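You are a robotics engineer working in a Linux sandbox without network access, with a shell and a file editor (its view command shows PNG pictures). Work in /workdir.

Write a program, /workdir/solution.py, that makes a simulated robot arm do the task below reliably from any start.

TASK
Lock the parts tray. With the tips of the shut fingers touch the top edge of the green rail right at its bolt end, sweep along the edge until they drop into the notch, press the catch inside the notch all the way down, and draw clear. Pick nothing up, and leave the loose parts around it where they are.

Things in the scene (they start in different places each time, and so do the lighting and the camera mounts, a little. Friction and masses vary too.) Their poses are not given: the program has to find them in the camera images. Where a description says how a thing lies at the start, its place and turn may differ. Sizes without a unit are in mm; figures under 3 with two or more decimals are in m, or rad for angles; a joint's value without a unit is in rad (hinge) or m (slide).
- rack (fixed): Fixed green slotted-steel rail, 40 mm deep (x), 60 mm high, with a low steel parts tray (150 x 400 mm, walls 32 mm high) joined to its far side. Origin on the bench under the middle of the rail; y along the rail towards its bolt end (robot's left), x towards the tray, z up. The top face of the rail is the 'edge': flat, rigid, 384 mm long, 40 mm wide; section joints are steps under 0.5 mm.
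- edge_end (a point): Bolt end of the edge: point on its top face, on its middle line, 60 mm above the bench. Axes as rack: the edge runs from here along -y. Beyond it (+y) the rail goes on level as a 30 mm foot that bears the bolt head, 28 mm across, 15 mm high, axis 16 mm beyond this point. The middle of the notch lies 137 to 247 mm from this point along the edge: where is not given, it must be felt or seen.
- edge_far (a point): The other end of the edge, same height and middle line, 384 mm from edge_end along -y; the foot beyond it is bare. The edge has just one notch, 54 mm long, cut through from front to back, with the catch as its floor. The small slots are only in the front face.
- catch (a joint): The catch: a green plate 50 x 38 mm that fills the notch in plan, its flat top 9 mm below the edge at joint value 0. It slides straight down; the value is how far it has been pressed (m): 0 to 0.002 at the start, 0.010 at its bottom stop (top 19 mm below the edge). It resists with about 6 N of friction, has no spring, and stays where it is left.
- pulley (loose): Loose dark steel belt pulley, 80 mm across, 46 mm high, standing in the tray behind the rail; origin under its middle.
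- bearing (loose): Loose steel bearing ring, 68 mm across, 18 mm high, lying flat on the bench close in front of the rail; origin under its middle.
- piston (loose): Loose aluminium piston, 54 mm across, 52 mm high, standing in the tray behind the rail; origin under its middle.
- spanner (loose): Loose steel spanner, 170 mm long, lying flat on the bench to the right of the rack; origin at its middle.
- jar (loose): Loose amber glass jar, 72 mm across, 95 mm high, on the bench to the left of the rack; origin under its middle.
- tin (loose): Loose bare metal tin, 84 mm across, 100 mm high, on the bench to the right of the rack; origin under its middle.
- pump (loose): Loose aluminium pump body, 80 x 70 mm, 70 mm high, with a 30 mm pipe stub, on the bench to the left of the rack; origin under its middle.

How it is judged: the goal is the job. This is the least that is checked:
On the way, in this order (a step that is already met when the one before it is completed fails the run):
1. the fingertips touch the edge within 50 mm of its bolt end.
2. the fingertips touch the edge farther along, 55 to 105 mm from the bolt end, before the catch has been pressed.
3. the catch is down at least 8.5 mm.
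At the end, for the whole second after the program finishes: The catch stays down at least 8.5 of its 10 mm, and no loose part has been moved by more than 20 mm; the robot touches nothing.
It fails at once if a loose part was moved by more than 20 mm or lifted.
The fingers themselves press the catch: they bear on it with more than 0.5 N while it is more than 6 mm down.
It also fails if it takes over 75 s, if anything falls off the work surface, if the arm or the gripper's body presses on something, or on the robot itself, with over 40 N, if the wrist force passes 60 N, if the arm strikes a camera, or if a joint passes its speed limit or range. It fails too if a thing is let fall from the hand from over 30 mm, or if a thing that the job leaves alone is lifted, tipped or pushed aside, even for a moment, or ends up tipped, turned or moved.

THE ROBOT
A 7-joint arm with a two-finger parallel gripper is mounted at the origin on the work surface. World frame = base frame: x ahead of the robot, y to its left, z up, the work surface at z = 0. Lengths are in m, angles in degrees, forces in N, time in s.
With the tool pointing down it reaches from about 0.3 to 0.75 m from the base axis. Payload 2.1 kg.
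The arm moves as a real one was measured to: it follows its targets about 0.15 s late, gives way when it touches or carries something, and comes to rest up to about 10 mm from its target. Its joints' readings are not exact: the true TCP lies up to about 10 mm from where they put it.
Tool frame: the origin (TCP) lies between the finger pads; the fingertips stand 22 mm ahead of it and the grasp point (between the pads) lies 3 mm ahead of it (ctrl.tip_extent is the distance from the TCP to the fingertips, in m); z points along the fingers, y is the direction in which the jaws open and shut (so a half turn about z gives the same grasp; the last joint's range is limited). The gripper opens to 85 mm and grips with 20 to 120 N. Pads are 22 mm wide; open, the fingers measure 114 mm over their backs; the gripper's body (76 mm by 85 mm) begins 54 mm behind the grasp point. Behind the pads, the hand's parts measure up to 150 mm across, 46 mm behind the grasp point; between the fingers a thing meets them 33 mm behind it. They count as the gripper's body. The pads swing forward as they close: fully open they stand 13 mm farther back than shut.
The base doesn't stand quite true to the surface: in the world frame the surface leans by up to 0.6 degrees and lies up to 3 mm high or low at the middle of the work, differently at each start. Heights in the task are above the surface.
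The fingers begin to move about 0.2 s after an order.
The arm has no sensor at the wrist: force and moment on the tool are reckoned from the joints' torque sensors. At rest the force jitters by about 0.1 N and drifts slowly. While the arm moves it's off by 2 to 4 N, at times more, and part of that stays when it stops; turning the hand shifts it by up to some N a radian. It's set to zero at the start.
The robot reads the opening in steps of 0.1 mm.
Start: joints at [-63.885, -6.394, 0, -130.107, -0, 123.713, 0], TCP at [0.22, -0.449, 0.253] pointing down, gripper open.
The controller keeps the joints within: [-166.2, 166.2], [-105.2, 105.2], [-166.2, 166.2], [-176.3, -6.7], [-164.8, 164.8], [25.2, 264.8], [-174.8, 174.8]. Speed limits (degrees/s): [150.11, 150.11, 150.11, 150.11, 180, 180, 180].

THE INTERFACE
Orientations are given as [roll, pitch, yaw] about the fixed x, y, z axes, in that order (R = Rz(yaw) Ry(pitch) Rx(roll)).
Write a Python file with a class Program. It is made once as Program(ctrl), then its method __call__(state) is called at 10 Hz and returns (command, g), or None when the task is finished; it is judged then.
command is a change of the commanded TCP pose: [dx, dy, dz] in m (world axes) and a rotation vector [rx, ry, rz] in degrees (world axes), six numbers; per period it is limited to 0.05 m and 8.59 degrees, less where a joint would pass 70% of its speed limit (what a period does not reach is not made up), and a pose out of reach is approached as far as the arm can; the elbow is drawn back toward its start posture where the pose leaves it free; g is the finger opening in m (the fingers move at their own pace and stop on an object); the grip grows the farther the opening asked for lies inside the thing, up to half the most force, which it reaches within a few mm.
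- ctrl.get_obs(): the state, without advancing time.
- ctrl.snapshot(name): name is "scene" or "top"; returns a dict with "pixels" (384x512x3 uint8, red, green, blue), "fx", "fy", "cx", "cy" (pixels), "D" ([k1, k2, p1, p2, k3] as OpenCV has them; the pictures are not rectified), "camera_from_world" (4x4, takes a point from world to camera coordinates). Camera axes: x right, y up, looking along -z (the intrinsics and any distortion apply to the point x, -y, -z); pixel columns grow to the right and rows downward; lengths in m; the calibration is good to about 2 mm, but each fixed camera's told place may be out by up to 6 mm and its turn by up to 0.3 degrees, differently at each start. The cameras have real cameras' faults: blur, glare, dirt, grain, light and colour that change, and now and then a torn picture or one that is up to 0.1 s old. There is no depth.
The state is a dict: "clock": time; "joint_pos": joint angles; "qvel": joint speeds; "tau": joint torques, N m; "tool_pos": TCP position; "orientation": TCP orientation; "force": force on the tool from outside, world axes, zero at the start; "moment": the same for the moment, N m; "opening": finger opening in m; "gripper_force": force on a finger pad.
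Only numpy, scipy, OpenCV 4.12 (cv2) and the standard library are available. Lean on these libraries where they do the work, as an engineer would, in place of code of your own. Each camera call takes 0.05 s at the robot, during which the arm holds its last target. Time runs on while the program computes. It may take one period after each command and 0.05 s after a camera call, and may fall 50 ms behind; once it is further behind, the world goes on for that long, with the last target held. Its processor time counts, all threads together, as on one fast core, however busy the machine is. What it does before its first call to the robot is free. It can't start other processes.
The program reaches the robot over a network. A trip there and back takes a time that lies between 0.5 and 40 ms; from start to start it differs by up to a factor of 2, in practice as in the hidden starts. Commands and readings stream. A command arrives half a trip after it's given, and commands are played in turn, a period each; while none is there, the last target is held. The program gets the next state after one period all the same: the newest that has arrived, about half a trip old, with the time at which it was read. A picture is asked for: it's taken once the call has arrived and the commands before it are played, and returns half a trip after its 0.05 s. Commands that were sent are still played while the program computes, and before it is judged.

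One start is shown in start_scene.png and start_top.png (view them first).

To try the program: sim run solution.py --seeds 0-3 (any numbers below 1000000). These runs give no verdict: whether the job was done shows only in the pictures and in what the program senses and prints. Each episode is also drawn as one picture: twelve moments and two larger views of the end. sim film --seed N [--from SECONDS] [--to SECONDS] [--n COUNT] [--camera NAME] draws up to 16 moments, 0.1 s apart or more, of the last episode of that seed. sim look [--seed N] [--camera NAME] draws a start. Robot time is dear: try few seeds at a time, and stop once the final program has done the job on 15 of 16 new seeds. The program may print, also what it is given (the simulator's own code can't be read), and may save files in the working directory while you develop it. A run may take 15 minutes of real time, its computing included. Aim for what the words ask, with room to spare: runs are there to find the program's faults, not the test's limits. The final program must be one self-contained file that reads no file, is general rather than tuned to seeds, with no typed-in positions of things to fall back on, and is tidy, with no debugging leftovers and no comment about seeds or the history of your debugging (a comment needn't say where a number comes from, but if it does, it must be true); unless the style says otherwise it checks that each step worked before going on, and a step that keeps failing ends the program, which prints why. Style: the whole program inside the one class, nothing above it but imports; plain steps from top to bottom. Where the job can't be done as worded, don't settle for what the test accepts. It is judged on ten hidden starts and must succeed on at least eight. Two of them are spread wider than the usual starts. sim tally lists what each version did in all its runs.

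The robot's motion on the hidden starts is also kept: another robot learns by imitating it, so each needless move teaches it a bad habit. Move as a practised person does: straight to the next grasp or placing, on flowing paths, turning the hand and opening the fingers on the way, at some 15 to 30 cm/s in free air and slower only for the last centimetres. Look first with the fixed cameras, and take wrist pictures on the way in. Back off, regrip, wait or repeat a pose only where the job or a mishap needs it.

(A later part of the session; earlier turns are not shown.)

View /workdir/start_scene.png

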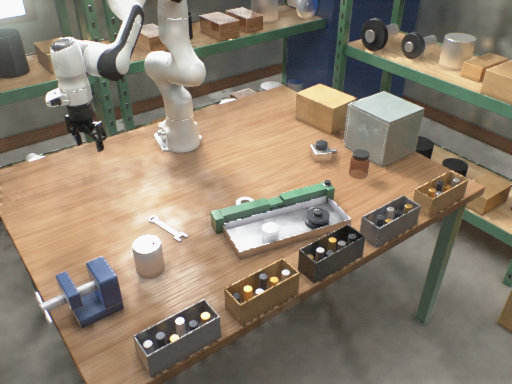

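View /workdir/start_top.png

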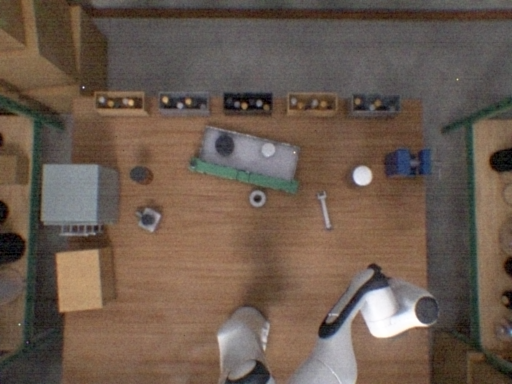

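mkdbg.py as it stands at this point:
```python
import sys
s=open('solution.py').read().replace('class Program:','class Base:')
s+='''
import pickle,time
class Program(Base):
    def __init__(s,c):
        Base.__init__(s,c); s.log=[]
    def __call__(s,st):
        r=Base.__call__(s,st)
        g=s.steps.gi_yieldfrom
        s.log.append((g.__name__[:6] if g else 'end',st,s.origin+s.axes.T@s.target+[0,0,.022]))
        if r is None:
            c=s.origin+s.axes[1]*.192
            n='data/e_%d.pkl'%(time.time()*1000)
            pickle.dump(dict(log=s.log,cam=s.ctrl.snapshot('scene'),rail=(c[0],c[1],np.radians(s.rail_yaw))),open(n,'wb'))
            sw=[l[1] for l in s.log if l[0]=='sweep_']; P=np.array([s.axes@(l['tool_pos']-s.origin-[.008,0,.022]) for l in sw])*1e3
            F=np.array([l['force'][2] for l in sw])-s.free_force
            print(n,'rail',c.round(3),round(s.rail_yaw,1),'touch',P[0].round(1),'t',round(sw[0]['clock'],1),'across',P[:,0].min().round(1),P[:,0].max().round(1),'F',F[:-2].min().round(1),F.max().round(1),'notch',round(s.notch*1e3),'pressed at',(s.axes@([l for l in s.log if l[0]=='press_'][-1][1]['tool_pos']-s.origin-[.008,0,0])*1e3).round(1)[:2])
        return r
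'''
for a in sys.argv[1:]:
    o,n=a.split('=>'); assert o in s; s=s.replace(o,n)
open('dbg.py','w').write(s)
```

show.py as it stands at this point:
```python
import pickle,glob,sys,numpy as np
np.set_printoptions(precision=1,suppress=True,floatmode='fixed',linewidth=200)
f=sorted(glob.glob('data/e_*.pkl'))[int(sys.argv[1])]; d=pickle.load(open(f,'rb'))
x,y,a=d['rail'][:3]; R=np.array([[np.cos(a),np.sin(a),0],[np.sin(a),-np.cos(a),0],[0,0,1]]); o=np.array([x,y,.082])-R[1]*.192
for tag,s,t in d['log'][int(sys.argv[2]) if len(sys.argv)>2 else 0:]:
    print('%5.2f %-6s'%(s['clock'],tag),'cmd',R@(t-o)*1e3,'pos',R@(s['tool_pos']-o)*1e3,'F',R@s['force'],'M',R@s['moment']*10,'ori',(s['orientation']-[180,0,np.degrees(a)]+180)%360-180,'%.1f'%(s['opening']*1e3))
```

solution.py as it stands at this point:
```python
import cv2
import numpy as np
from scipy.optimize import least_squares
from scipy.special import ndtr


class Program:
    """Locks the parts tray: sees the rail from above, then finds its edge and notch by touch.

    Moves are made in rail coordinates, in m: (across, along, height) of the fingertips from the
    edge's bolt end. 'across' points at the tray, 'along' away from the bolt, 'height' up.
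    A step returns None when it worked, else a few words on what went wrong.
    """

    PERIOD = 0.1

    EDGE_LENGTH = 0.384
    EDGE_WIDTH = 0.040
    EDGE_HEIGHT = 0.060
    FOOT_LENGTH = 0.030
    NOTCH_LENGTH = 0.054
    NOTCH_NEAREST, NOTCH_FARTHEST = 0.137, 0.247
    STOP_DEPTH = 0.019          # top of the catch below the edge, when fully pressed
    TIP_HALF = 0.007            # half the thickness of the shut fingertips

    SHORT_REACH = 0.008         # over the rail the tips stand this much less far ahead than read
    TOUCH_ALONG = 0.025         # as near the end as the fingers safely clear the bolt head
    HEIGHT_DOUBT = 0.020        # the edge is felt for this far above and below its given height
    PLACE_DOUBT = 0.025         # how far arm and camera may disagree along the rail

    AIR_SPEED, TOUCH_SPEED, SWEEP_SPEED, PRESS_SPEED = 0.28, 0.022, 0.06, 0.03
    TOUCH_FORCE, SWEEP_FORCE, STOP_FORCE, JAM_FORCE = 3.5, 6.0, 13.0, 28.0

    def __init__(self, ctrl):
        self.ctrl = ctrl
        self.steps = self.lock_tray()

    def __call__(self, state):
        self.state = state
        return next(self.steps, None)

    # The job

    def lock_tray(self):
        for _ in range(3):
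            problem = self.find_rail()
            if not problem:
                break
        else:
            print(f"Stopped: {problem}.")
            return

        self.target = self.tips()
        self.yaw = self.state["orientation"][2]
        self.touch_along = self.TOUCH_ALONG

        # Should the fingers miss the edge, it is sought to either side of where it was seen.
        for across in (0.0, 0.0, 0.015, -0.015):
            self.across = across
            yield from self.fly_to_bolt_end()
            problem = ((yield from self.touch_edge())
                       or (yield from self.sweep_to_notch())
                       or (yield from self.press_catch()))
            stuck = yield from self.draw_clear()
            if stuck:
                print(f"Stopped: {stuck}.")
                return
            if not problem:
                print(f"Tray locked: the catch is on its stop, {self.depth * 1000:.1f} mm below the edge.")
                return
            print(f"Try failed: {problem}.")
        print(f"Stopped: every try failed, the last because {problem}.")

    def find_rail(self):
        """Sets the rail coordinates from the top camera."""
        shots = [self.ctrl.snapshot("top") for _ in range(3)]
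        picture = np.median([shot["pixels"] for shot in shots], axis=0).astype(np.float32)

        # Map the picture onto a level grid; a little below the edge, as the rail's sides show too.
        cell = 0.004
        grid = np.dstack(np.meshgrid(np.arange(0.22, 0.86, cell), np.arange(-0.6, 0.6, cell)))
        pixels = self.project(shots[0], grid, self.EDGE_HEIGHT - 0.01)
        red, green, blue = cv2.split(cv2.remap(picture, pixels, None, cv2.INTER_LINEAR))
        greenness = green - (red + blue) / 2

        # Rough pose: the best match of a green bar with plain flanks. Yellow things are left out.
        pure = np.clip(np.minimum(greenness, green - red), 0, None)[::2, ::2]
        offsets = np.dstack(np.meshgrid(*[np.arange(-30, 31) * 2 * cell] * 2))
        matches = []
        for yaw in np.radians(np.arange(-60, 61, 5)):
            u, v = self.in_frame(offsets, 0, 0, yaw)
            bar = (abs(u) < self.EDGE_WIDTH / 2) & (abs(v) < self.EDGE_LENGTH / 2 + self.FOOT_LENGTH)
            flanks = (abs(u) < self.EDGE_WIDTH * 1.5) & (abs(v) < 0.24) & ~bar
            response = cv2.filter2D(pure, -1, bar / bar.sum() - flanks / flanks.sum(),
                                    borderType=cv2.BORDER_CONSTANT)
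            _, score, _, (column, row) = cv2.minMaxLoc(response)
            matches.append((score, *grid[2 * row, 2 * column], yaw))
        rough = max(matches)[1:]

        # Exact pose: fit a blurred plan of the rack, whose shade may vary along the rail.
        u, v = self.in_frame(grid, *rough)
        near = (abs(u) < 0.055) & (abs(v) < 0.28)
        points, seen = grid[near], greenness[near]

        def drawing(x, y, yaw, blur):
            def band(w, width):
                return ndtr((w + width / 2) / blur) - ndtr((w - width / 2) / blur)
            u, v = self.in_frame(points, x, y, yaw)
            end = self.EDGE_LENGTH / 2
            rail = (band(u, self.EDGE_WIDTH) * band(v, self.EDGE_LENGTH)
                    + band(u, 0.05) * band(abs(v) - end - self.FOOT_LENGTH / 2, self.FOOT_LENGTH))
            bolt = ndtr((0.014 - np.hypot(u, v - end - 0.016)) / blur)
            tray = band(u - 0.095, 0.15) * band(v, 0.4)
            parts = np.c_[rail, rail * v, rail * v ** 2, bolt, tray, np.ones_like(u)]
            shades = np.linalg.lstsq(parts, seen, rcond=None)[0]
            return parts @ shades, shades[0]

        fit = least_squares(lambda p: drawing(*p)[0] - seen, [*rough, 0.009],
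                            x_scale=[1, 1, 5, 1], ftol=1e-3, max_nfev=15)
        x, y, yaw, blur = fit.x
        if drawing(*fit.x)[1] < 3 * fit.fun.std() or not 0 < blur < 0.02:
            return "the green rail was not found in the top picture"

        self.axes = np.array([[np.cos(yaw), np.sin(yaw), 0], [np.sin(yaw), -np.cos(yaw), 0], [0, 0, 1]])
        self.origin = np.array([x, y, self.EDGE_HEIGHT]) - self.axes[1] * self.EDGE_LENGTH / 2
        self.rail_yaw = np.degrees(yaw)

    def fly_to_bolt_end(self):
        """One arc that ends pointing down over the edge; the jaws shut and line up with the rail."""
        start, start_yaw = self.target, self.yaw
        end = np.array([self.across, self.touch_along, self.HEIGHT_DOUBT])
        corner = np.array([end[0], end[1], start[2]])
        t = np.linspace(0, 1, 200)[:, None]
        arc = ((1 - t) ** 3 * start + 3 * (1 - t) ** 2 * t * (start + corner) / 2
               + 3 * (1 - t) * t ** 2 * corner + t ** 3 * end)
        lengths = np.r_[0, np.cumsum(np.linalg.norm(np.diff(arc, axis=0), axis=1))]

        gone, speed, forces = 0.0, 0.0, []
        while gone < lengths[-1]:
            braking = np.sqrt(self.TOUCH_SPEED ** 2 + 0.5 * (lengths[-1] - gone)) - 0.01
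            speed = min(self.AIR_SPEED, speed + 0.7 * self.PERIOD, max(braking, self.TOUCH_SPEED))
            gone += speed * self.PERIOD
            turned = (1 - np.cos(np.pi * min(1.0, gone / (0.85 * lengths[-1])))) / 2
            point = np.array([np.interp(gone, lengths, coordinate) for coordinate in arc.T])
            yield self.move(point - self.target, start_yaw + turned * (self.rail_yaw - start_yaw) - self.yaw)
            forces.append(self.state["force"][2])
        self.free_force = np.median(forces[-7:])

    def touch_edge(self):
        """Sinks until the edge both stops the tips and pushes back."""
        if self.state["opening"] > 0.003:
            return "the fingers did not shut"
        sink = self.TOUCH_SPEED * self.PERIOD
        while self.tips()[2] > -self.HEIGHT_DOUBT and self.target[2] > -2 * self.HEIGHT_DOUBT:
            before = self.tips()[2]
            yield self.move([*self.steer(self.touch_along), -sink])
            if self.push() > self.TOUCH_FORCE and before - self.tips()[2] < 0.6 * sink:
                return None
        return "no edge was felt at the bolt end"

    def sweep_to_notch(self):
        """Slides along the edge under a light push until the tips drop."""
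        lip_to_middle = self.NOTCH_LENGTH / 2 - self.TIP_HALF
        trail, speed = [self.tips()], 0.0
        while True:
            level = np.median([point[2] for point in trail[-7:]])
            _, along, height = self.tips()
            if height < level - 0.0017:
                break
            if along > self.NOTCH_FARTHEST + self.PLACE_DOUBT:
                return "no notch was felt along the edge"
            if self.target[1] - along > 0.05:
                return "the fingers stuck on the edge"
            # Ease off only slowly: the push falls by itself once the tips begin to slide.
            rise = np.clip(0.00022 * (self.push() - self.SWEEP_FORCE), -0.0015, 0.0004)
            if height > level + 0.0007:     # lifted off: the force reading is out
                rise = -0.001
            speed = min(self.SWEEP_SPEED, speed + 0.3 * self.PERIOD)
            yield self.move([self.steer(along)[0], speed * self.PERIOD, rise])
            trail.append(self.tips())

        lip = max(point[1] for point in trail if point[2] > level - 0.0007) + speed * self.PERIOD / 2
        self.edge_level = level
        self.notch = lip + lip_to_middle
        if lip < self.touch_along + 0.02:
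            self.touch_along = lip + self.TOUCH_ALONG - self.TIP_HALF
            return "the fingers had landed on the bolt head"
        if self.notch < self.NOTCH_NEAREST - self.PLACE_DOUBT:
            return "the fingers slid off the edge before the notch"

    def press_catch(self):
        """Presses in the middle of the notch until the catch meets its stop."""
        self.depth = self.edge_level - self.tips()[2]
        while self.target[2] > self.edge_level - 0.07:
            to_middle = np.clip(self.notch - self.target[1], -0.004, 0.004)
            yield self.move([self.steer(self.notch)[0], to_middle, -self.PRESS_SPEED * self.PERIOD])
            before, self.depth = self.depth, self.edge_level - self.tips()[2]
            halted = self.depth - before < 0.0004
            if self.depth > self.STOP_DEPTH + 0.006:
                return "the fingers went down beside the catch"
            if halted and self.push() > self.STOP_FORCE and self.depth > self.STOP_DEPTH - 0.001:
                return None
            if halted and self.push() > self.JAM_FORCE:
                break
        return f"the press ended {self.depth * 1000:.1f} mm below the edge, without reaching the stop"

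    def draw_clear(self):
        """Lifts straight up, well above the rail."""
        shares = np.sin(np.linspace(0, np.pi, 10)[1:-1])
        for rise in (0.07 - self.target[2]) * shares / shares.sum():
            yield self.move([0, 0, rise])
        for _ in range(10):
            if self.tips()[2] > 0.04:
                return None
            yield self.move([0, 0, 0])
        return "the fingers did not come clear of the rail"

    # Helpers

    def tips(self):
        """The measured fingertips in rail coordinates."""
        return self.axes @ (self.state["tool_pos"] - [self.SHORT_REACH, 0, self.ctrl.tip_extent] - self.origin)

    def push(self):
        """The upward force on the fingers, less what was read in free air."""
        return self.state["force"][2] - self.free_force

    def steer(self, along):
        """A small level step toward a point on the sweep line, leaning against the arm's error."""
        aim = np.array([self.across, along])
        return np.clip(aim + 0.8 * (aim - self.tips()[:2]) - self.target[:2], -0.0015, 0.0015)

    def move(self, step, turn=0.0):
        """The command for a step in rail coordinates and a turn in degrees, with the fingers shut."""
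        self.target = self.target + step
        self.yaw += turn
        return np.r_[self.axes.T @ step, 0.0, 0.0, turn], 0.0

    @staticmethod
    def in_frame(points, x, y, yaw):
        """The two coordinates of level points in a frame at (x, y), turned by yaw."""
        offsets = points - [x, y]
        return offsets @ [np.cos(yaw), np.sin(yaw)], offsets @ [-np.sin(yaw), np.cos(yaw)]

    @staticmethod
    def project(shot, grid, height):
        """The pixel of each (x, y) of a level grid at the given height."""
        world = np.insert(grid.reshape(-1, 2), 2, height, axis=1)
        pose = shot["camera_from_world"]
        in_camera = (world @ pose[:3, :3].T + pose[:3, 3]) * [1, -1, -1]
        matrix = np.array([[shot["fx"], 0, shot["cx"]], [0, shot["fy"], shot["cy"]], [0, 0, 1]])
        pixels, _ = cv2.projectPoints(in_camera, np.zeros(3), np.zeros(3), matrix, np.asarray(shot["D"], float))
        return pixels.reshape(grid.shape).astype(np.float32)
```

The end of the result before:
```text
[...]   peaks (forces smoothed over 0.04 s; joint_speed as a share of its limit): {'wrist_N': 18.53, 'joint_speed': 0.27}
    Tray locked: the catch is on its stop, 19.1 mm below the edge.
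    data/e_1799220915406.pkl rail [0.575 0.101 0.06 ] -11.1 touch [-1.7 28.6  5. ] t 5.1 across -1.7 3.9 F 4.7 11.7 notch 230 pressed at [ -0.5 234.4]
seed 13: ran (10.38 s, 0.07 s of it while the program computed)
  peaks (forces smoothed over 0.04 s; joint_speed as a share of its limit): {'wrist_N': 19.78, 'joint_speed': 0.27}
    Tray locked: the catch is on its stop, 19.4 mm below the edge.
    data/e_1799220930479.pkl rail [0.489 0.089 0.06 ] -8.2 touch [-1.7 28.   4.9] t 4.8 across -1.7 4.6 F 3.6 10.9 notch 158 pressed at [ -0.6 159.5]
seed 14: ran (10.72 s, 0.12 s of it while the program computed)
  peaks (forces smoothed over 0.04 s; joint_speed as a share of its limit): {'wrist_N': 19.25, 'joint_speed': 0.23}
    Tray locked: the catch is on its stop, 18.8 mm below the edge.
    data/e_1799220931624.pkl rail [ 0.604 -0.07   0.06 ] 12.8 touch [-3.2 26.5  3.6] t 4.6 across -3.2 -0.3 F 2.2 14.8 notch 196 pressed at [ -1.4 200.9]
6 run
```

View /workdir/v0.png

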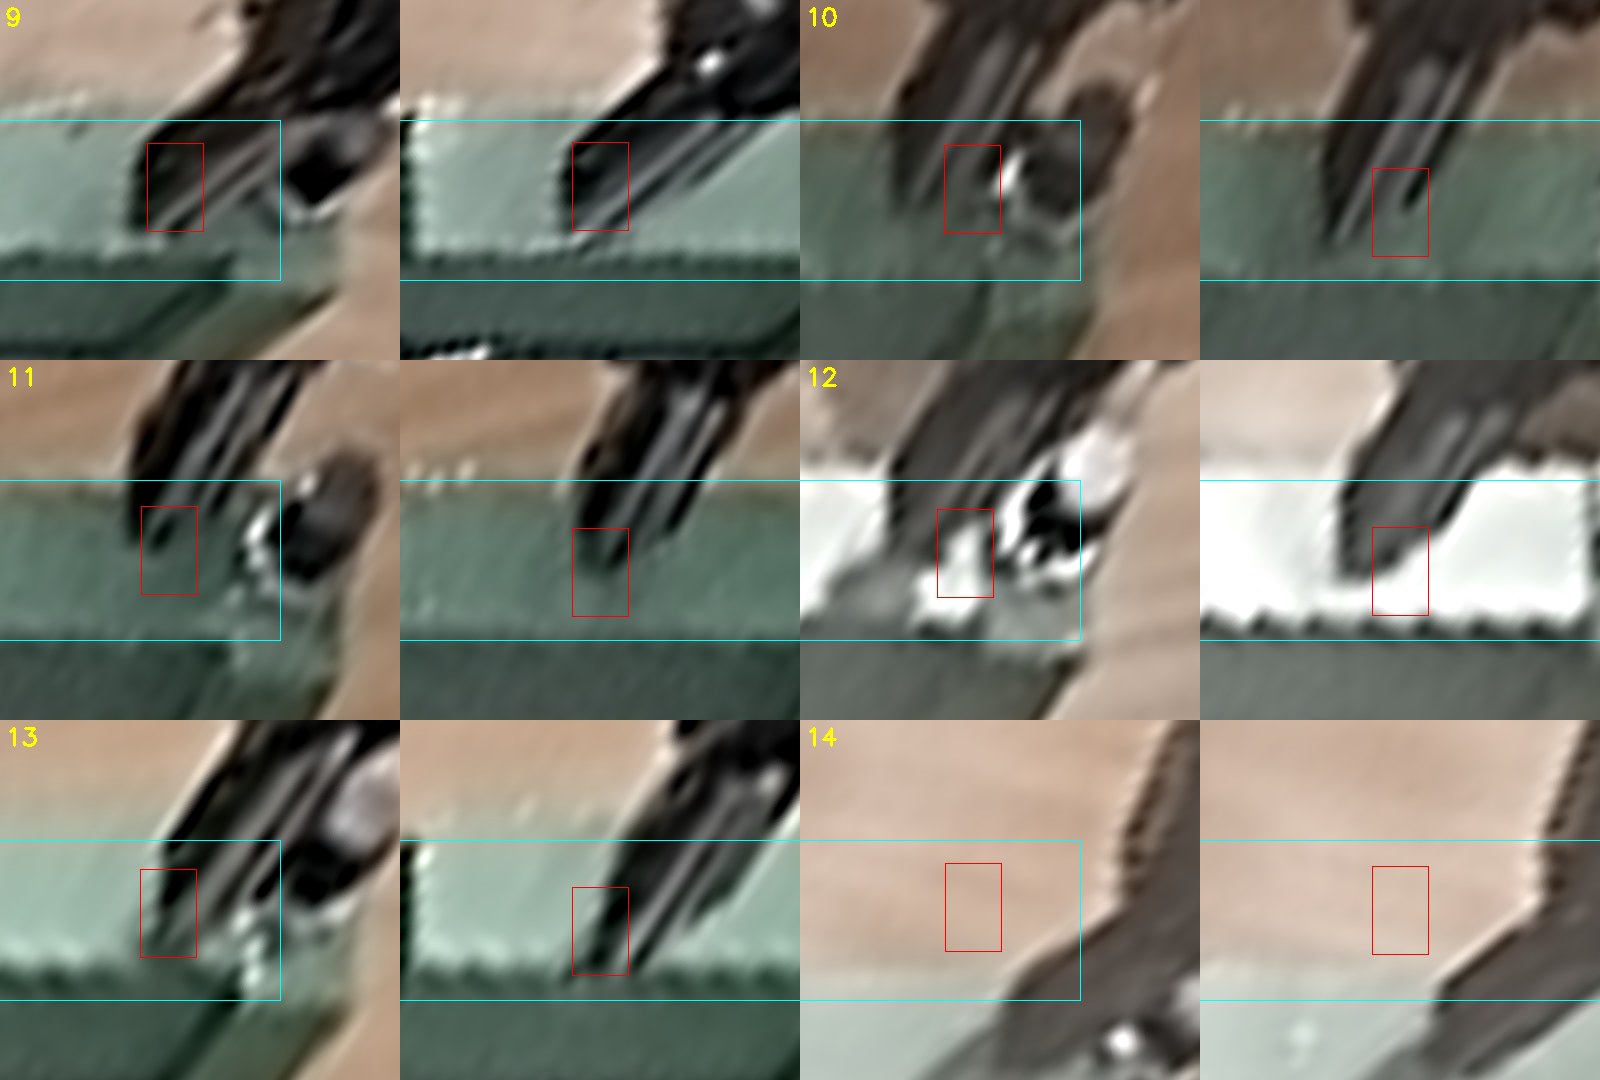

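```bash
cd /workdir; python - <<'E'
s=open('solution.py').read()
def R(a,b):
    global s
    assert a in s,a
    s=s.replace(a,b)
R("TOUCH_ALONG = 0.025 ","TOUCH_ALONG = 0.028 ")
R(" + speed * self.PERIOD / 2\n","\n")
open('solution.py','w').write(s)
E
python mkdbg.py "self.touch_along = self.TOUCH_ALONG=>self.touch_along = -0.002"; sim run dbg.py --seeds 15 | grep -v -e printed; python show.py -1 38 | cut -c1-85 | head -24
python mkdbg.py "self.rail_yaw = np.degrees(yaw)=>self.rail_yaw = np.degrees(yaw); self.origin -= self.axes[0]*0.036"; sim run dbg.py --seeds 16 | grep -v -e printed
```

```text
seed 15: ran (14.18 s, 0.07 s of it while the program computed)
  peaks (forces smoothed over 0.04 s; joint_speed as a share of its limit): {'wrist_N': 19.53, 'joint_speed': 0.24}
    Try failed: the fingers had landed on the bolt head.
    Tray locked: the catch is on its stop, 19.4 mm below the edge.
    data/e_1799220980975.pkl rail [ 0.518 -0.061  0.06 ] -15.6 touch [-2.7 -0.4 17.6] t 4.0 across -2.8 3.9 F 3.6 13.5 notch 238 pressed at [ -2.1 240.6]
seed 15 drawn, picture: /workdir/pics/film_23_15.png
1 run
 4.03 sweep_ cmd [ 2.2 -0.6  9.4] pos [ 5.0 -2.6 17.6] F [-8.8  1.7 11.7] M [-2.9 -8.
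 4.13 sweep_ cmd [2.2 5.4 9.8] pos [ 5.0 -2.6 17.6] F [-10.5   1.9  15.0] M [ -3.5 -1
 4.23 sweep_ cmd [ 2.2 11.4 10.2] pos [ 5.0 -2.5 17.6] F [-11.5   0.1  14.6] M [  1.3
 4.33 sweep_ cmd [ 2.1 17.4 10.6] pos [ 5.0 -2.2 17.6] F [-11.7  -3.1  13.8] M [ 13.1
 4.43 sweep_ cmd [ 2.1 23.4 11.0] pos [ 5.1 -1.8 17.6] F [-11.0  -6.7  12.9] M [ 24.9
 4.53 sweep_ cmd [ 1.7 29.4 11.4] pos [ 5.6 -0.7 17.5] F [-9.9 -8.2 11.9] M [25.9 -8.
 4.63 sweep_ cmd [ 0.2 35.4 11.8] pos [ 8.3  5.0 17.3] F [-4.8 -6.3 10.1] M [18.5 -1.
 4.73 draw_c cmd [ 0.2 35.4 15.3] pos [10.4 19.6 13.0] F [-1.0 -0.8  1.2] M [-0.2  3.
 4.83 draw_c cmd [ 0.2 35.4 21.9] pos [11.1 34.0  7.1] F [-0.8  0.6  0.0] M [-1.7  2.
 4.93 draw_c cmd [ 0.2 35.4 30.8] pos [11.4 37.8  6.1] F [-1.3 -0.4  1.2] M [0.2 4.1 
 5.03 draw_c cmd [ 0.2 35.4 40.9] pos [12.5 35.2 11.3] F [-1.8  0.4  0.6] M [1.6 3.5 
 5.13 draw_c cmd [ 0.2 35.4 51.0] pos [14.8 31.7 20.5] F [-2.0  0.2  1.2] M [2.3 3.8 
 5.23 draw_c cmd [ 0.2 35.4 59.9] pos [16.6 30.4 31.0] F [-3.0  0.4  0.1] M [1.4 3.7 
 5.33 draw_c cmd [ 0.2 35.4 66.5] pos [17.0 31.1 41.8] F [-1.4 -0.6  0.1] M [-0.6  1.
 5.43 draw_c cmd [ 0.2 35.4 70.0] pos [16.6 32.0 51.9] F [-2.8  1.0  2.3] M [2.8 5.8 
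 5.53 fly_to cmd [ 0.1 30.8 65.6] pos [15.7 32.4 60.2] F [-2.7 -0.4  1.8] M [0.6 4.6 
 5.63 fly_to cmd [ 0.0 28.9 51.7] pos [14.8 32.6 65.6] F [-1.8 -0.8  1.2] M [-0.9  2.
 5.73 fly_to cmd [ 0.0 28.4 39.9] pos [13.6 31.1 66.3] F [-2.3  0.3  1.2] M [1.1 4.5 
 5.83 fly_to cmd [ 0.0 28.2 30.7] pos [ 8.6 30.1 60.9] F [-3.0  0.9  3.3] M [3.7 6.3 
 5.93 fly_to cmd [ 0.0 28.1 24.1] pos [ 3.5 30.2 49.8] F [-2.2  1.7  1.5] M [ 3.8  3.
 6.03 fly_to cmd [ 0.0 28.1 20.1] pos [ 2.4 30.3 37.2] F [-2.6 -0.6  1.4] M [1.4 4.8 
 6.13 fly_to cmd [ 0.0 28.1 20.0] pos [ 3.0 30.6 26.8] F [-2.5  0.2  2.0] M [2.8 6.6 
 6.23 touch_ cmd [ 1.5 26.6 17.8] pos [ 3.7 30.6 20.6] F [-2.4 -1.2  2.3] M [1.2 7.0 
 6.33 touch_ cmd [ 2.9 25.1 15.6] pos [ 4.1 30.4 18.8] F [-2.2 -0.1  2.2] M [2.2 6.1 
seed 16: ran (18.72 s, 0.12 s of it while the program computed)
  peaks (forces smoothed over 0.04 s; joint_speed as a share of its limit): {'wrist_N': 21.9, 'joint_speed': 0.28}
    Try failed: no edge was felt at the bolt end.
    Try failed: no edge was felt at the bolt end.
    Tray locked: the catch is on its stop, 19.1 mm below the edge.
    data/e_1799221004453.pkl rail [0.385 0.095 0.06 ] -5.3 touch [13.4 31.1  5.3] t 11.9 across 13.4 19.1 F 4.3 10.9 notch 242 pressed at [ 13.1 243.2]
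seed 16 drawn, picture: /workdir/pics/film_24_16.png
1 run
```

```bash
cd /workdir; python - <<'E'
s=open('solution.py').read()
def R(a,b):
    global s
    assert a in s,a
    s=s.replace(a,b)
R('''        self.touch_along = self.TOUCH_ALONG

        # Should the fingers miss the edge, it is sought to either side of where it was seen.
        for across in (0.0, 0.0, 0.015, -0.015):
            self.across = across
''','''        self.across, self.touch_along = 0.0, self.TOUCH_ALONG

        # Should the fingers miss, the edge is sought to either side of where it was seen.
        sidesteps = [0.015, -0.015, 0.0]
        for _ in range(3):
''')
R('''            print(f"Try failed: {problem}.")
''','''            print(f"Try failed: {problem}.")
            if problem != self.ON_BOLT:
                self.across = sidesteps.pop(0)
''')
R('return "the fingers had landed on the bolt head"','return self.ON_BOLT')
R('''13.0, 28.0
''','''13.0, 28.0

    ON_BOLT = "the fingers had landed on the bolt head"
''')
R('''        print(f"Stopped: every try failed, the last because {problem}.")''','''        print("Stopped: three tries failed; the tray is not known to be locked.")''')
open('solution.py','w').write(s)
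E
sim run solution.py --seeds 100-107 | grep -v printed
```

```text
seed 100: ran (10.75 s, 0.19 s of it while the program computed)
  peaks (forces smoothed over 0.04 s; joint_speed as a share of its limit): {'wrist_N': 18.48, 'joint_speed': 0.25}
    Tray locked: the catch is on its stop, 19.0 mm below the edge.
seed 101: ran (9.44 s, 0.18 s of it while the program computed)
  peaks (forces smoothed over 0.04 s; joint_speed as a share of its limit): {'wrist_N': 22.15, 'joint_speed': 0.21}
    Tray locked: the catch is on its stop, 19.1 mm below the edge.
seed 102: ran (11.14 s, 0.18 s of it while the program computed)
  peaks (forces smoothed over 0.04 s; joint_speed as a share of its limit): {'wrist_N': 20.36, 'joint_speed': 0.26}
    Tray locked: the catch is on its stop, 19.3 mm below the edge.
seed 103: ran (11.35 s, 0.19 s of it while the program computed)
  peaks (forces smoothed over 0.04 s; joint_speed as a share of its limit): {'wrist_N': 21.79, 'joint_speed': 0.21}
    Tray locked: the catch is on its stop, 19.0 mm below the edge.
seed 104: ran (10.46 s, 0.2 s of it while the program computed)
  peaks (forces smoothed over 0.04 s; joint_speed as a share of its limit): {'wrist_N': 18.69, 'joint_speed': 0.25}
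    Tray locked: the catch is on its stop, 19.2 mm below the edge.
seed 105: ran (11.29 s, 0.13 s of it while the program computed)
  peaks (forces smoothed over 0.04 s; joint_speed as a share of its limit): {'wrist_N': 21.05, 'joint_speed': 0.25}
    Tray locked: the catch is on its stop, 19.1 mm below the edge.
seed 106: ran (11.47 s, 0.21 s of it while the program computed)
  peaks (forces smoothed over 0.04 s; joint_speed as a share of its limit): {'wrist_N': 18.27, 'joint_speed': 0.25}
    Tray locked: the catch is on its stop, 19.3 mm below the edge.
seed 107: ran (11.25 s, 0.19 s of it while the program computed)
  peaks (forces smoothed over 0.04 s; joint_speed as a share of its limit): {'wrist_N': 21.52, 'joint_speed': 0.23}
    Tray locked: the catch is on its stop, 18.8 mm below the edge.
seed 100 drawn, picture: /workdir/pics/film_32_100.png
seed 101 drawn, picture: /workdir/pics/film_32_101.png
seed 102 drawn, picture: /workdir/pics/film_32_102.png
seed 103 drawn, picture: /workdir/pics/film_32_103.png
seed 104 drawn, picture: /workdir/pics/film_32_104.png
seed 105 drawn, picture: /workdir/pics/film_32_105.png
seed 106 drawn, picture: /workdir/pics/film_32_106.png
seed 107 drawn, picture: /workdir/pics/film_32_107.png
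8 run
```

```bash
cd /workdir; sim run solution.py --seeds 108-115 | grep -v -e printed -e drawn; sim tally
cat > ends.py <<'E'
import subprocess,cv2,numpy as np,sys
T=[]
for s in range(100,116):
    o=subprocess.run(f"sim film --seed {s} --from 0 --to 20 --n 2 --camera scene",shell=True,capture_output=True,text=True).stdout
    im=cv2.imread(o.split()[-1]); a,b=im[130:340,130:480],im[130:340,730:1080]
    d=cv2.convertScaleAbs(cv2.absdiff(a,b),alpha=3); t=np.hstack([b,d]); cv2.putText(t,str(s),(3,18),0,.6,(0,255,255),2); T.append(t)
cv2.imwrite('v0.png',np.vstack([np.hstack(T[i:i+2]) for i in range(0,16,2)]))
T=[]
for s in range(100,116):
    o=subprocess.run(f"sim film --seed {s} --from 5.1 --to 5.3 --n 2 --camera scene",shell=True,capture_output=True,text=True).stdout
    im=cv2.imread(o.split()[-1])[150:290,290:430]; t=cv2.resize(im,None,fx=3,fy=3,interpolation=cv2.INTER_CUBIC); cv2.putText(t,str(s),(3,18),0,.6,(0,255,255),2); T.append(t)
cv2.imwrite('v1.png',np.vstack([np.hstack(T[i:i+4]) for i in range(0,16,4)]))
E
python ends.py
```

View /workdir/v0.png

View /workdir/v1.png

```text
seed 108: ran (11.15 s, 0.19 s of it while the program computed)
  peaks (forces smoothed over 0.04 s; joint_speed as a share of its limit): {'wrist_N': 19.11, 'joint_speed': 0.23}
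    Tray locked: the catch is on its stop, 19.3 mm below the edge.
seed 109: ran (11.75 s, 0.19 s of it while the program computed)
  peaks (forces smoothed over 0.04 s; joint_speed as a share of its limit): {'wrist_N': 19.28, 'joint_speed': 0.28}
    Tray locked: the catch is on its stop, 18.8 mm below the edge.
seed 110: ran (10.33 s, 0.17 s of it while the program computed)
  peaks (forces smoothed over 0.04 s; joint_speed as a share of its limit): {'wrist_N': 18.46, 'joint_speed': 0.27}
    Tray locked: the catch is on its stop, 19.3 mm below the edge.
seed 111: ran (10.96 s, 0.2 s of it while the program computed)
  peaks (forces smoothed over 0.04 s; joint_speed as a share of its limit): {'wrist_N': 20.78, 'joint_speed': 0.23}
    Tray locked: the catch is on its stop, 18.9 mm below the edge.
seed 112: ran (11.4 s, 0.24 s of it while the program computed)
  peaks (forces smoothed over 0.04 s; joint_speed as a share of its limit): {'wrist_N': 18.62, 'joint_speed': 0.26}
    Tray locked: the catch is on its stop, 19.1 mm below the edge.
seed 113: ran (9.69 s, 0.23 s of it while the program computed)
  peaks (forces smoothed over 0.04 s; joint_speed as a share of its limit): {'wrist_N': 19.89, 'joint_speed': 0.24}
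    Tray locked: the catch is on its stop, 19.5 mm below the edge.
seed 114: ran (10.03 s, 0.07 s of it while the program computed)
  peaks (forces smoothed over 0.04 s; joint_speed as a share of its limit): {'wrist_N': 24.22, 'joint_speed': 0.22}
    Tray locked: the catch is on its stop, 18.8 mm below the edge.
seed 115: ran (11.15 s, 0.09 s of it while the program computed)
  peaks (forces smoothed over 0.04 s; joint_speed as a share of its limit): {'wrist_N': 21.03, 'joint_speed': 0.23}
    Tray locked: the catch is on its stop, 18.9 mm below the edge.
8 run
version 1, grab.py: 6 runs, on seeds 0-5; peak wrist force 0 N, highest fall 0 mm, largest shift of a thing to be left alone 0 mm
version 2, exp1.py: 1 runs, on seeds 0; peak wrist force 23 N, highest fall 0 mm, largest shift of a thing to be left alone 0 mm
version 3, dbg.py: 3 runs, on seeds 1-3; peak wrist force 21 N, highest fall 0 mm, largest shift of a thing to be left alone 0 mm
version 4, dbg.py: 6 runs, on seeds 3-8; peak wrist force 25 N, highest fall 0 mm, largest shift of a thing to be left alone 0 mm
version 5, dbg.py: 6 runs, on seeds 9-14; peak wrist force 20 N, highest fall 0 mm, largest shift of a thing to be left alone 0 mm
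version 6, dbg.py: 1 runs, on seeds 15; peak wrist force 20 N, highest fall 0 mm, largest shift of a thing to be left alone 0 mm
version 7, dbg.py: 1 runs, on seeds 16; peak wrist force 22 N, highest fall 0 mm, largest shift of a thing to be left alone 0 mm
version 8, solution.py as it stands: 16 runs, on seeds 100-115; peak wrist force 24 N, highest fall 0 mm, largest shift of a thing to be left alone 0 mm
```

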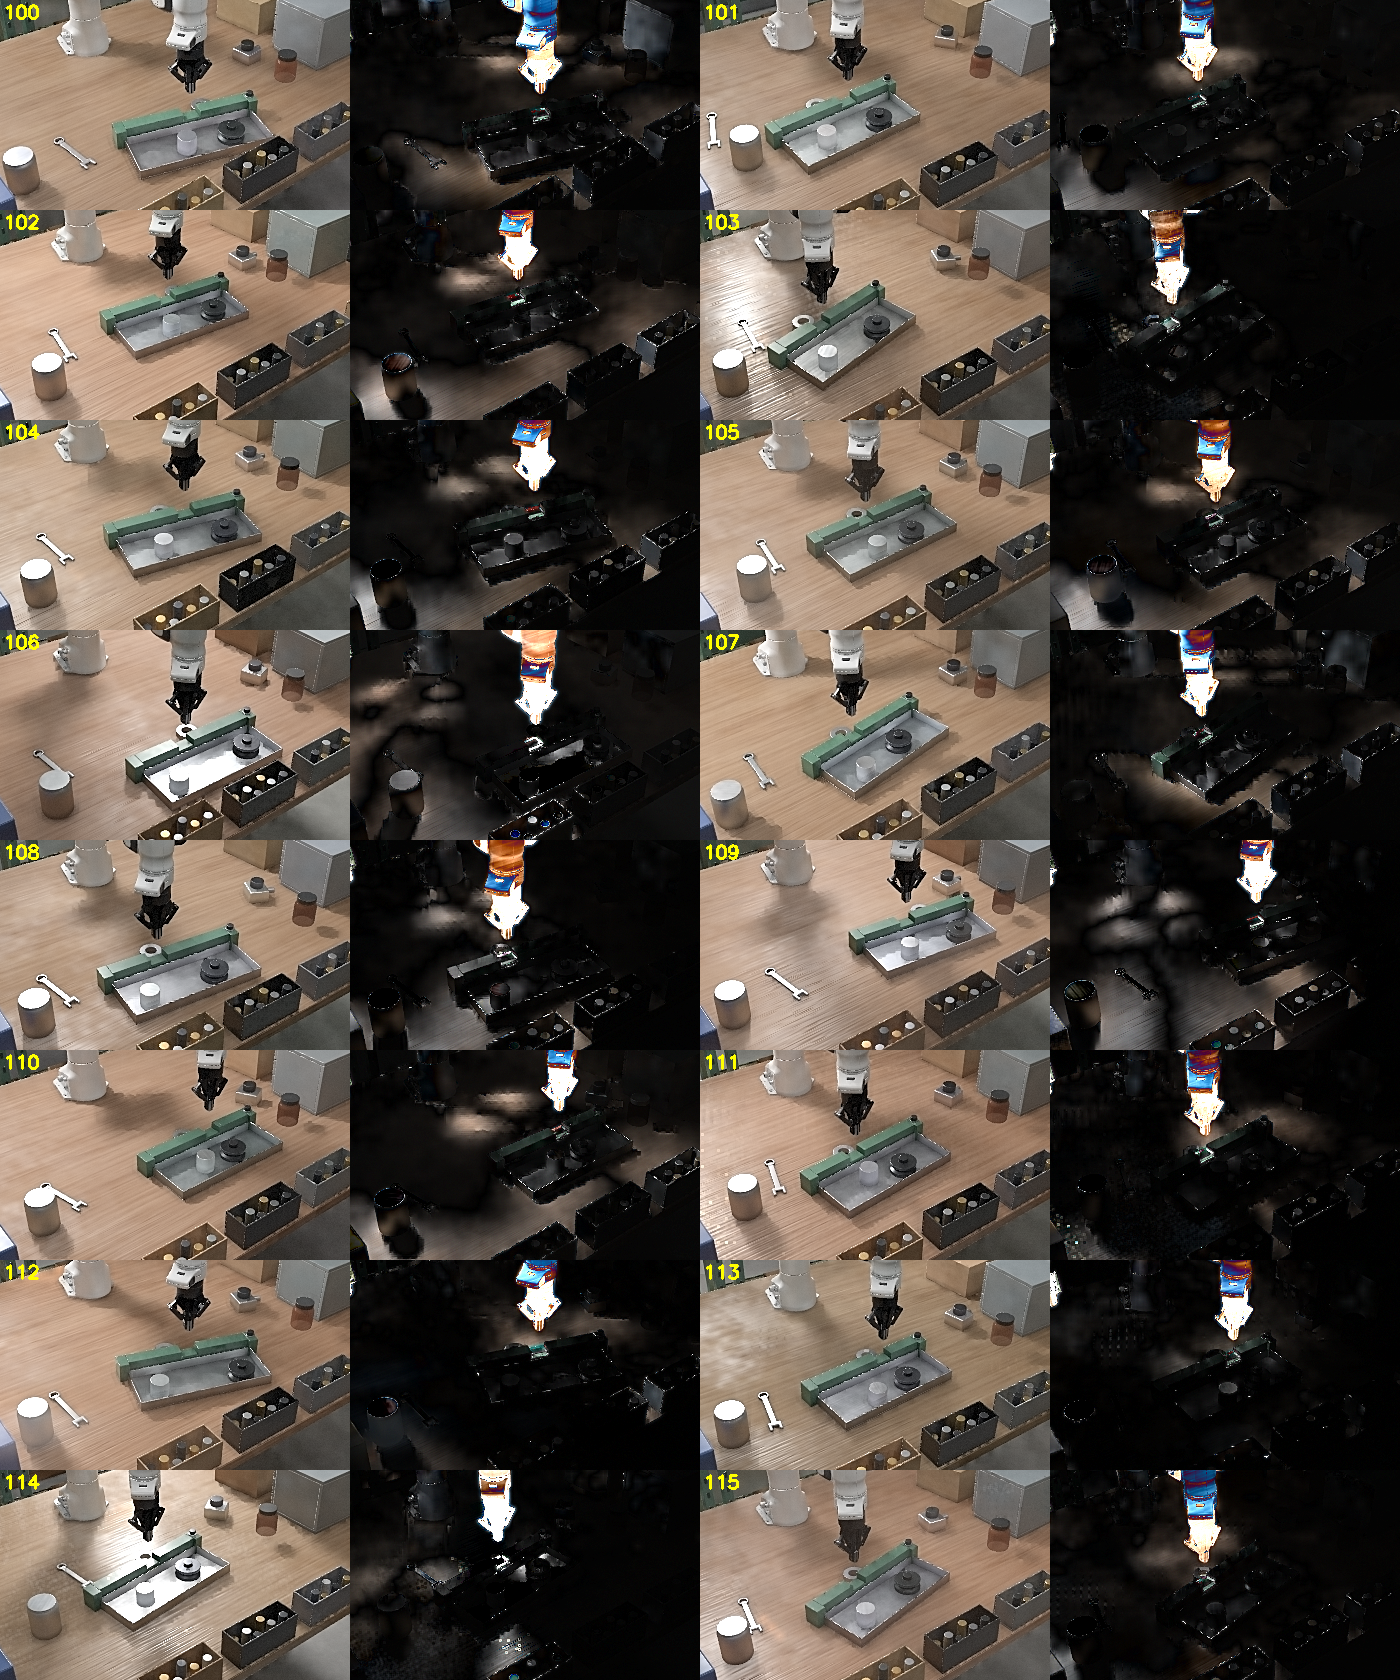

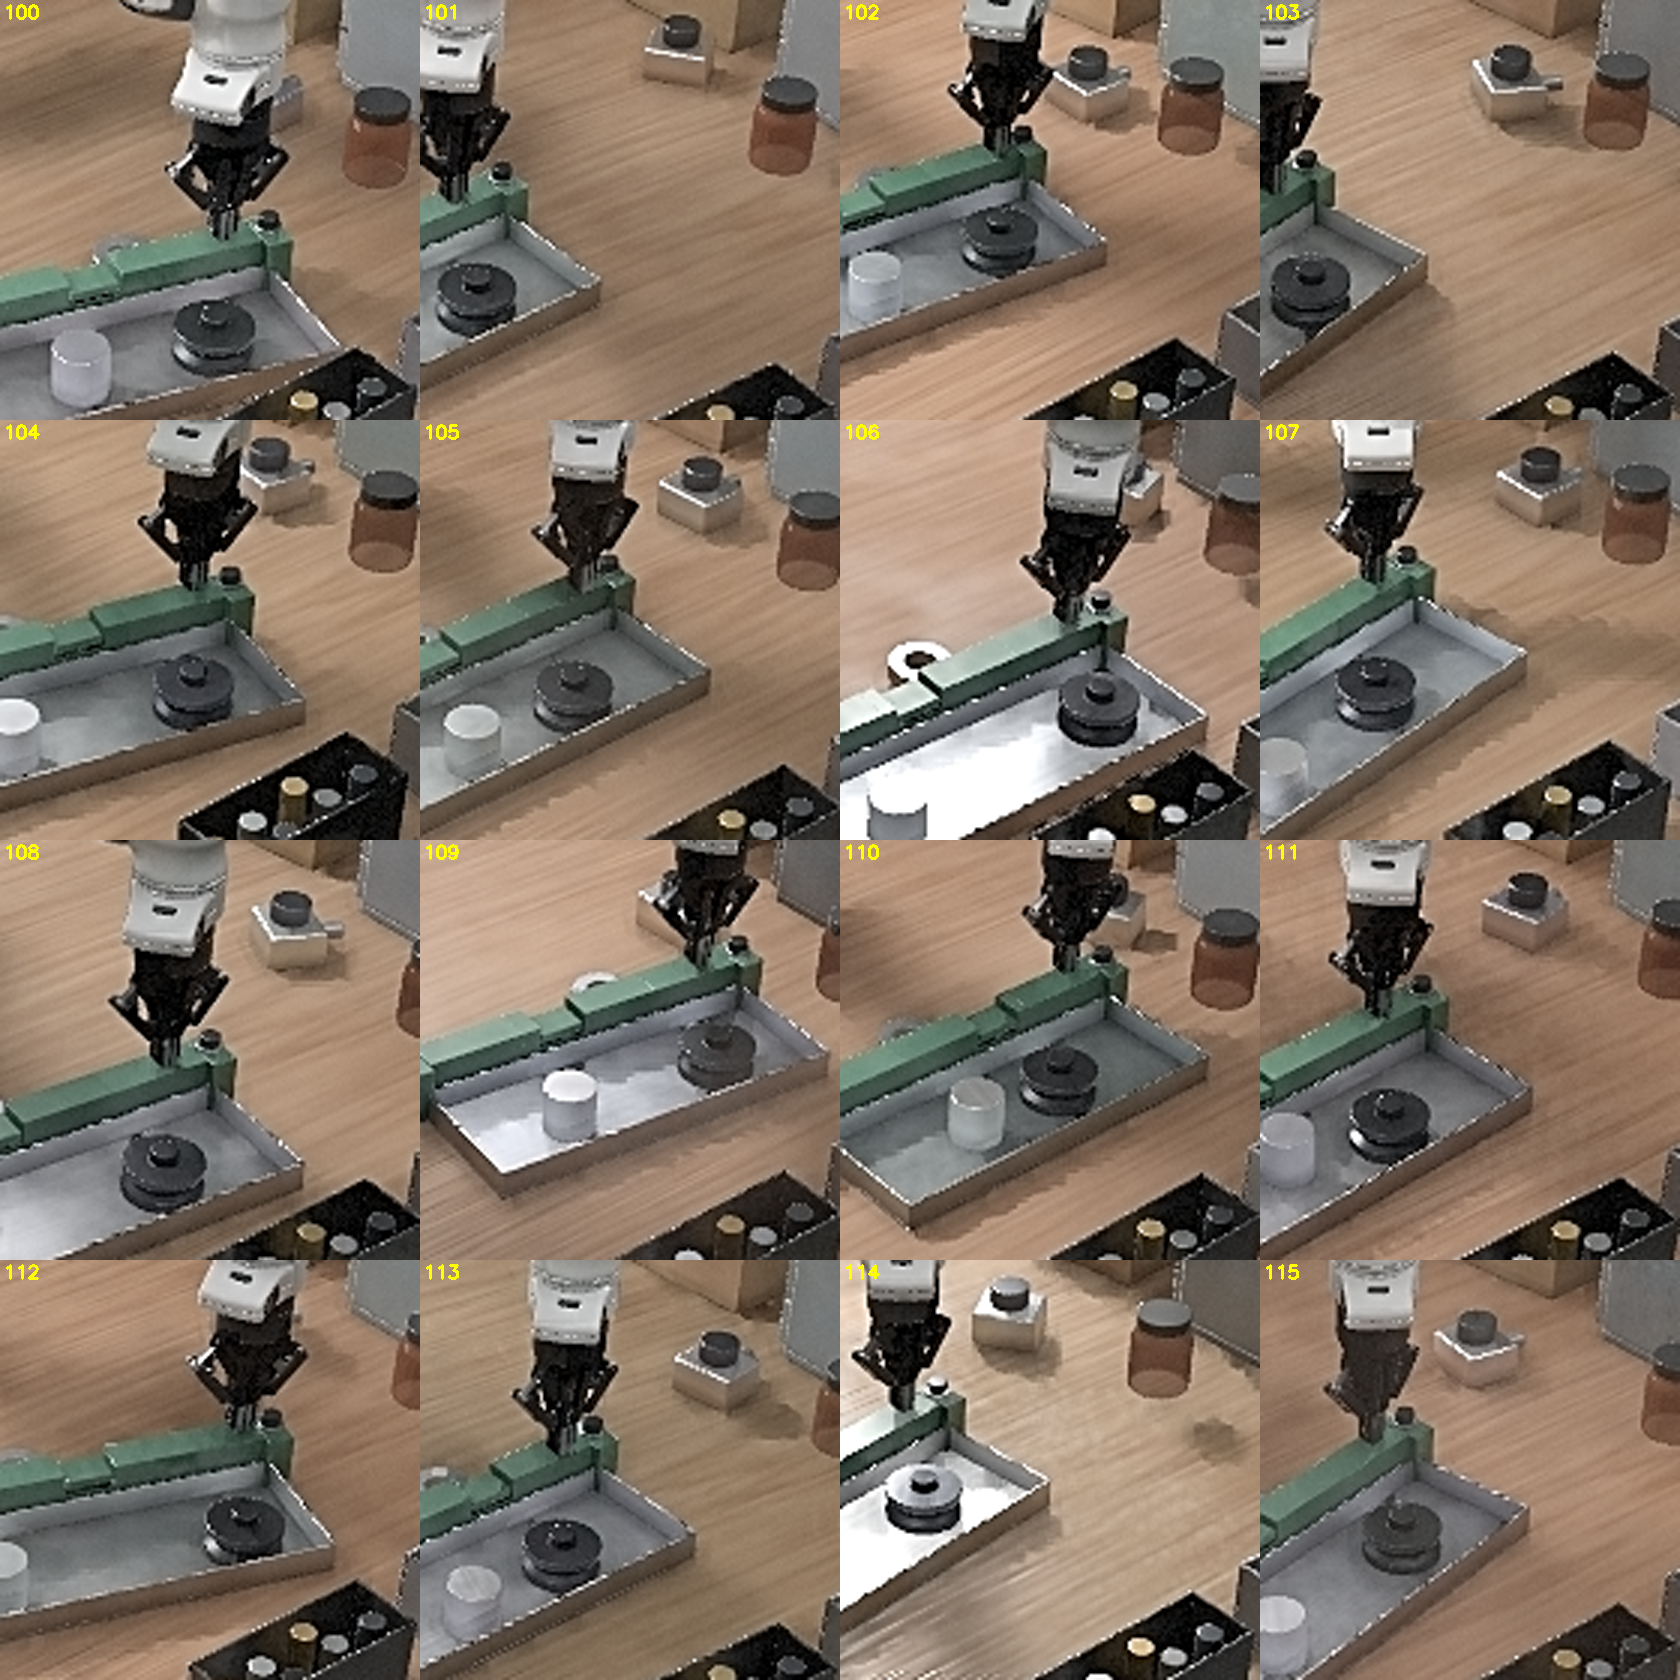

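```bash
cd /workdir; sed -n 1,75p solution.py; rm -rf dbg.py exp1.py grab.py mkdbg.py lat.py zoom.py pv.py show.py off.py view.py vis.py ends.py r.txt v0.png v1.png data __pycache__; ls
```

```text
import cv2
import numpy as np
from scipy.optimize import least_squares
from scipy.special import ndtr


class Program:
    """Locks the parts tray: sees the rail from above, then finds its edge and notch by touch.

    Moves are made in rail coordinates, in m: (across, along, height) of the fingertips from the
    edge's bolt end. 'across' points at the tray, 'along' away from the bolt, 'height' up.
    A step returns None when it worked, else a few words on what went wrong.
    """

    PERIOD = 0.1

    EDGE_LENGTH = 0.384
    EDGE_WIDTH = 0.040
    EDGE_HEIGHT = 0.060
    FOOT_LENGTH = 0.030
    NOTCH_LENGTH = 0.054
    NOTCH_NEAREST, NOTCH_FARTHEST = 0.137, 0.247
    STOP_DEPTH = 0.019          # top of the catch below the edge, when fully pressed
    TIP_HALF = 0.007            # half the thickness of the shut fingertips

    SHORT_REACH = 0.008         # over the rail the tips stand this much less far ahead than read
    TOUCH_ALONG = 0.028         # as near the end as the fingers safely clear the bolt head
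    HEIGHT_DOUBT = 0.020        # the edge is felt for this far above and below its given height
    PLACE_DOUBT = 0.025         # how far arm and camera may disagree along the rail

    AIR_SPEED, TOUCH_SPEED, SWEEP_SPEED, PRESS_SPEED = 0.28, 0.022, 0.06, 0.03
    TOUCH_FORCE, SWEEP_FORCE, STOP_FORCE, JAM_FORCE = 3.5, 6.0, 13.0, 28.0

    ON_BOLT = "the fingers had landed on the bolt head"

    def __init__(self, ctrl):
        self.ctrl = ctrl
        self.steps = self.lock_tray()

    def __call__(self, state):
        self.state = state
        return next(self.steps, None)

    # The job

    def lock_tray(self):
        for _ in range(3):
            problem = self.find_rail()
            if not problem:
                break
        else:
            print(f"Stopped: {problem}.")
            return

        self.target = self.tips()
        self.yaw = self.state["orientation"][2]
        self.across, self.touch_along = 0.0, self.TOUCH_ALONG

        # Should the fingers miss, the edge is sought to either side of where it was seen.
        sidesteps = [0.015, -0.015, 0.0]
        for _ in range(3):
            yield from self.fly_to_bolt_end()
            problem = ((yield from self.touch_edge())
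                       or (yield from self.sweep_to_notch())
                       or (yield from self.press_catch()))
            stuck = yield from self.draw_clear()
            if stuck:
                print(f"Stopped: {stuck}.")
                return
            if not problem:
                print(f"Tray locked: the catch is on its stop, {self.depth * 1000:.1f} mm below the edge.")
                return
            print(f"Try failed: {problem}.")
            if problem != self.ON_BOLT:
                self.across = sidesteps.pop(0)
pics
solution.py
start_scene.png
start_top.png
```

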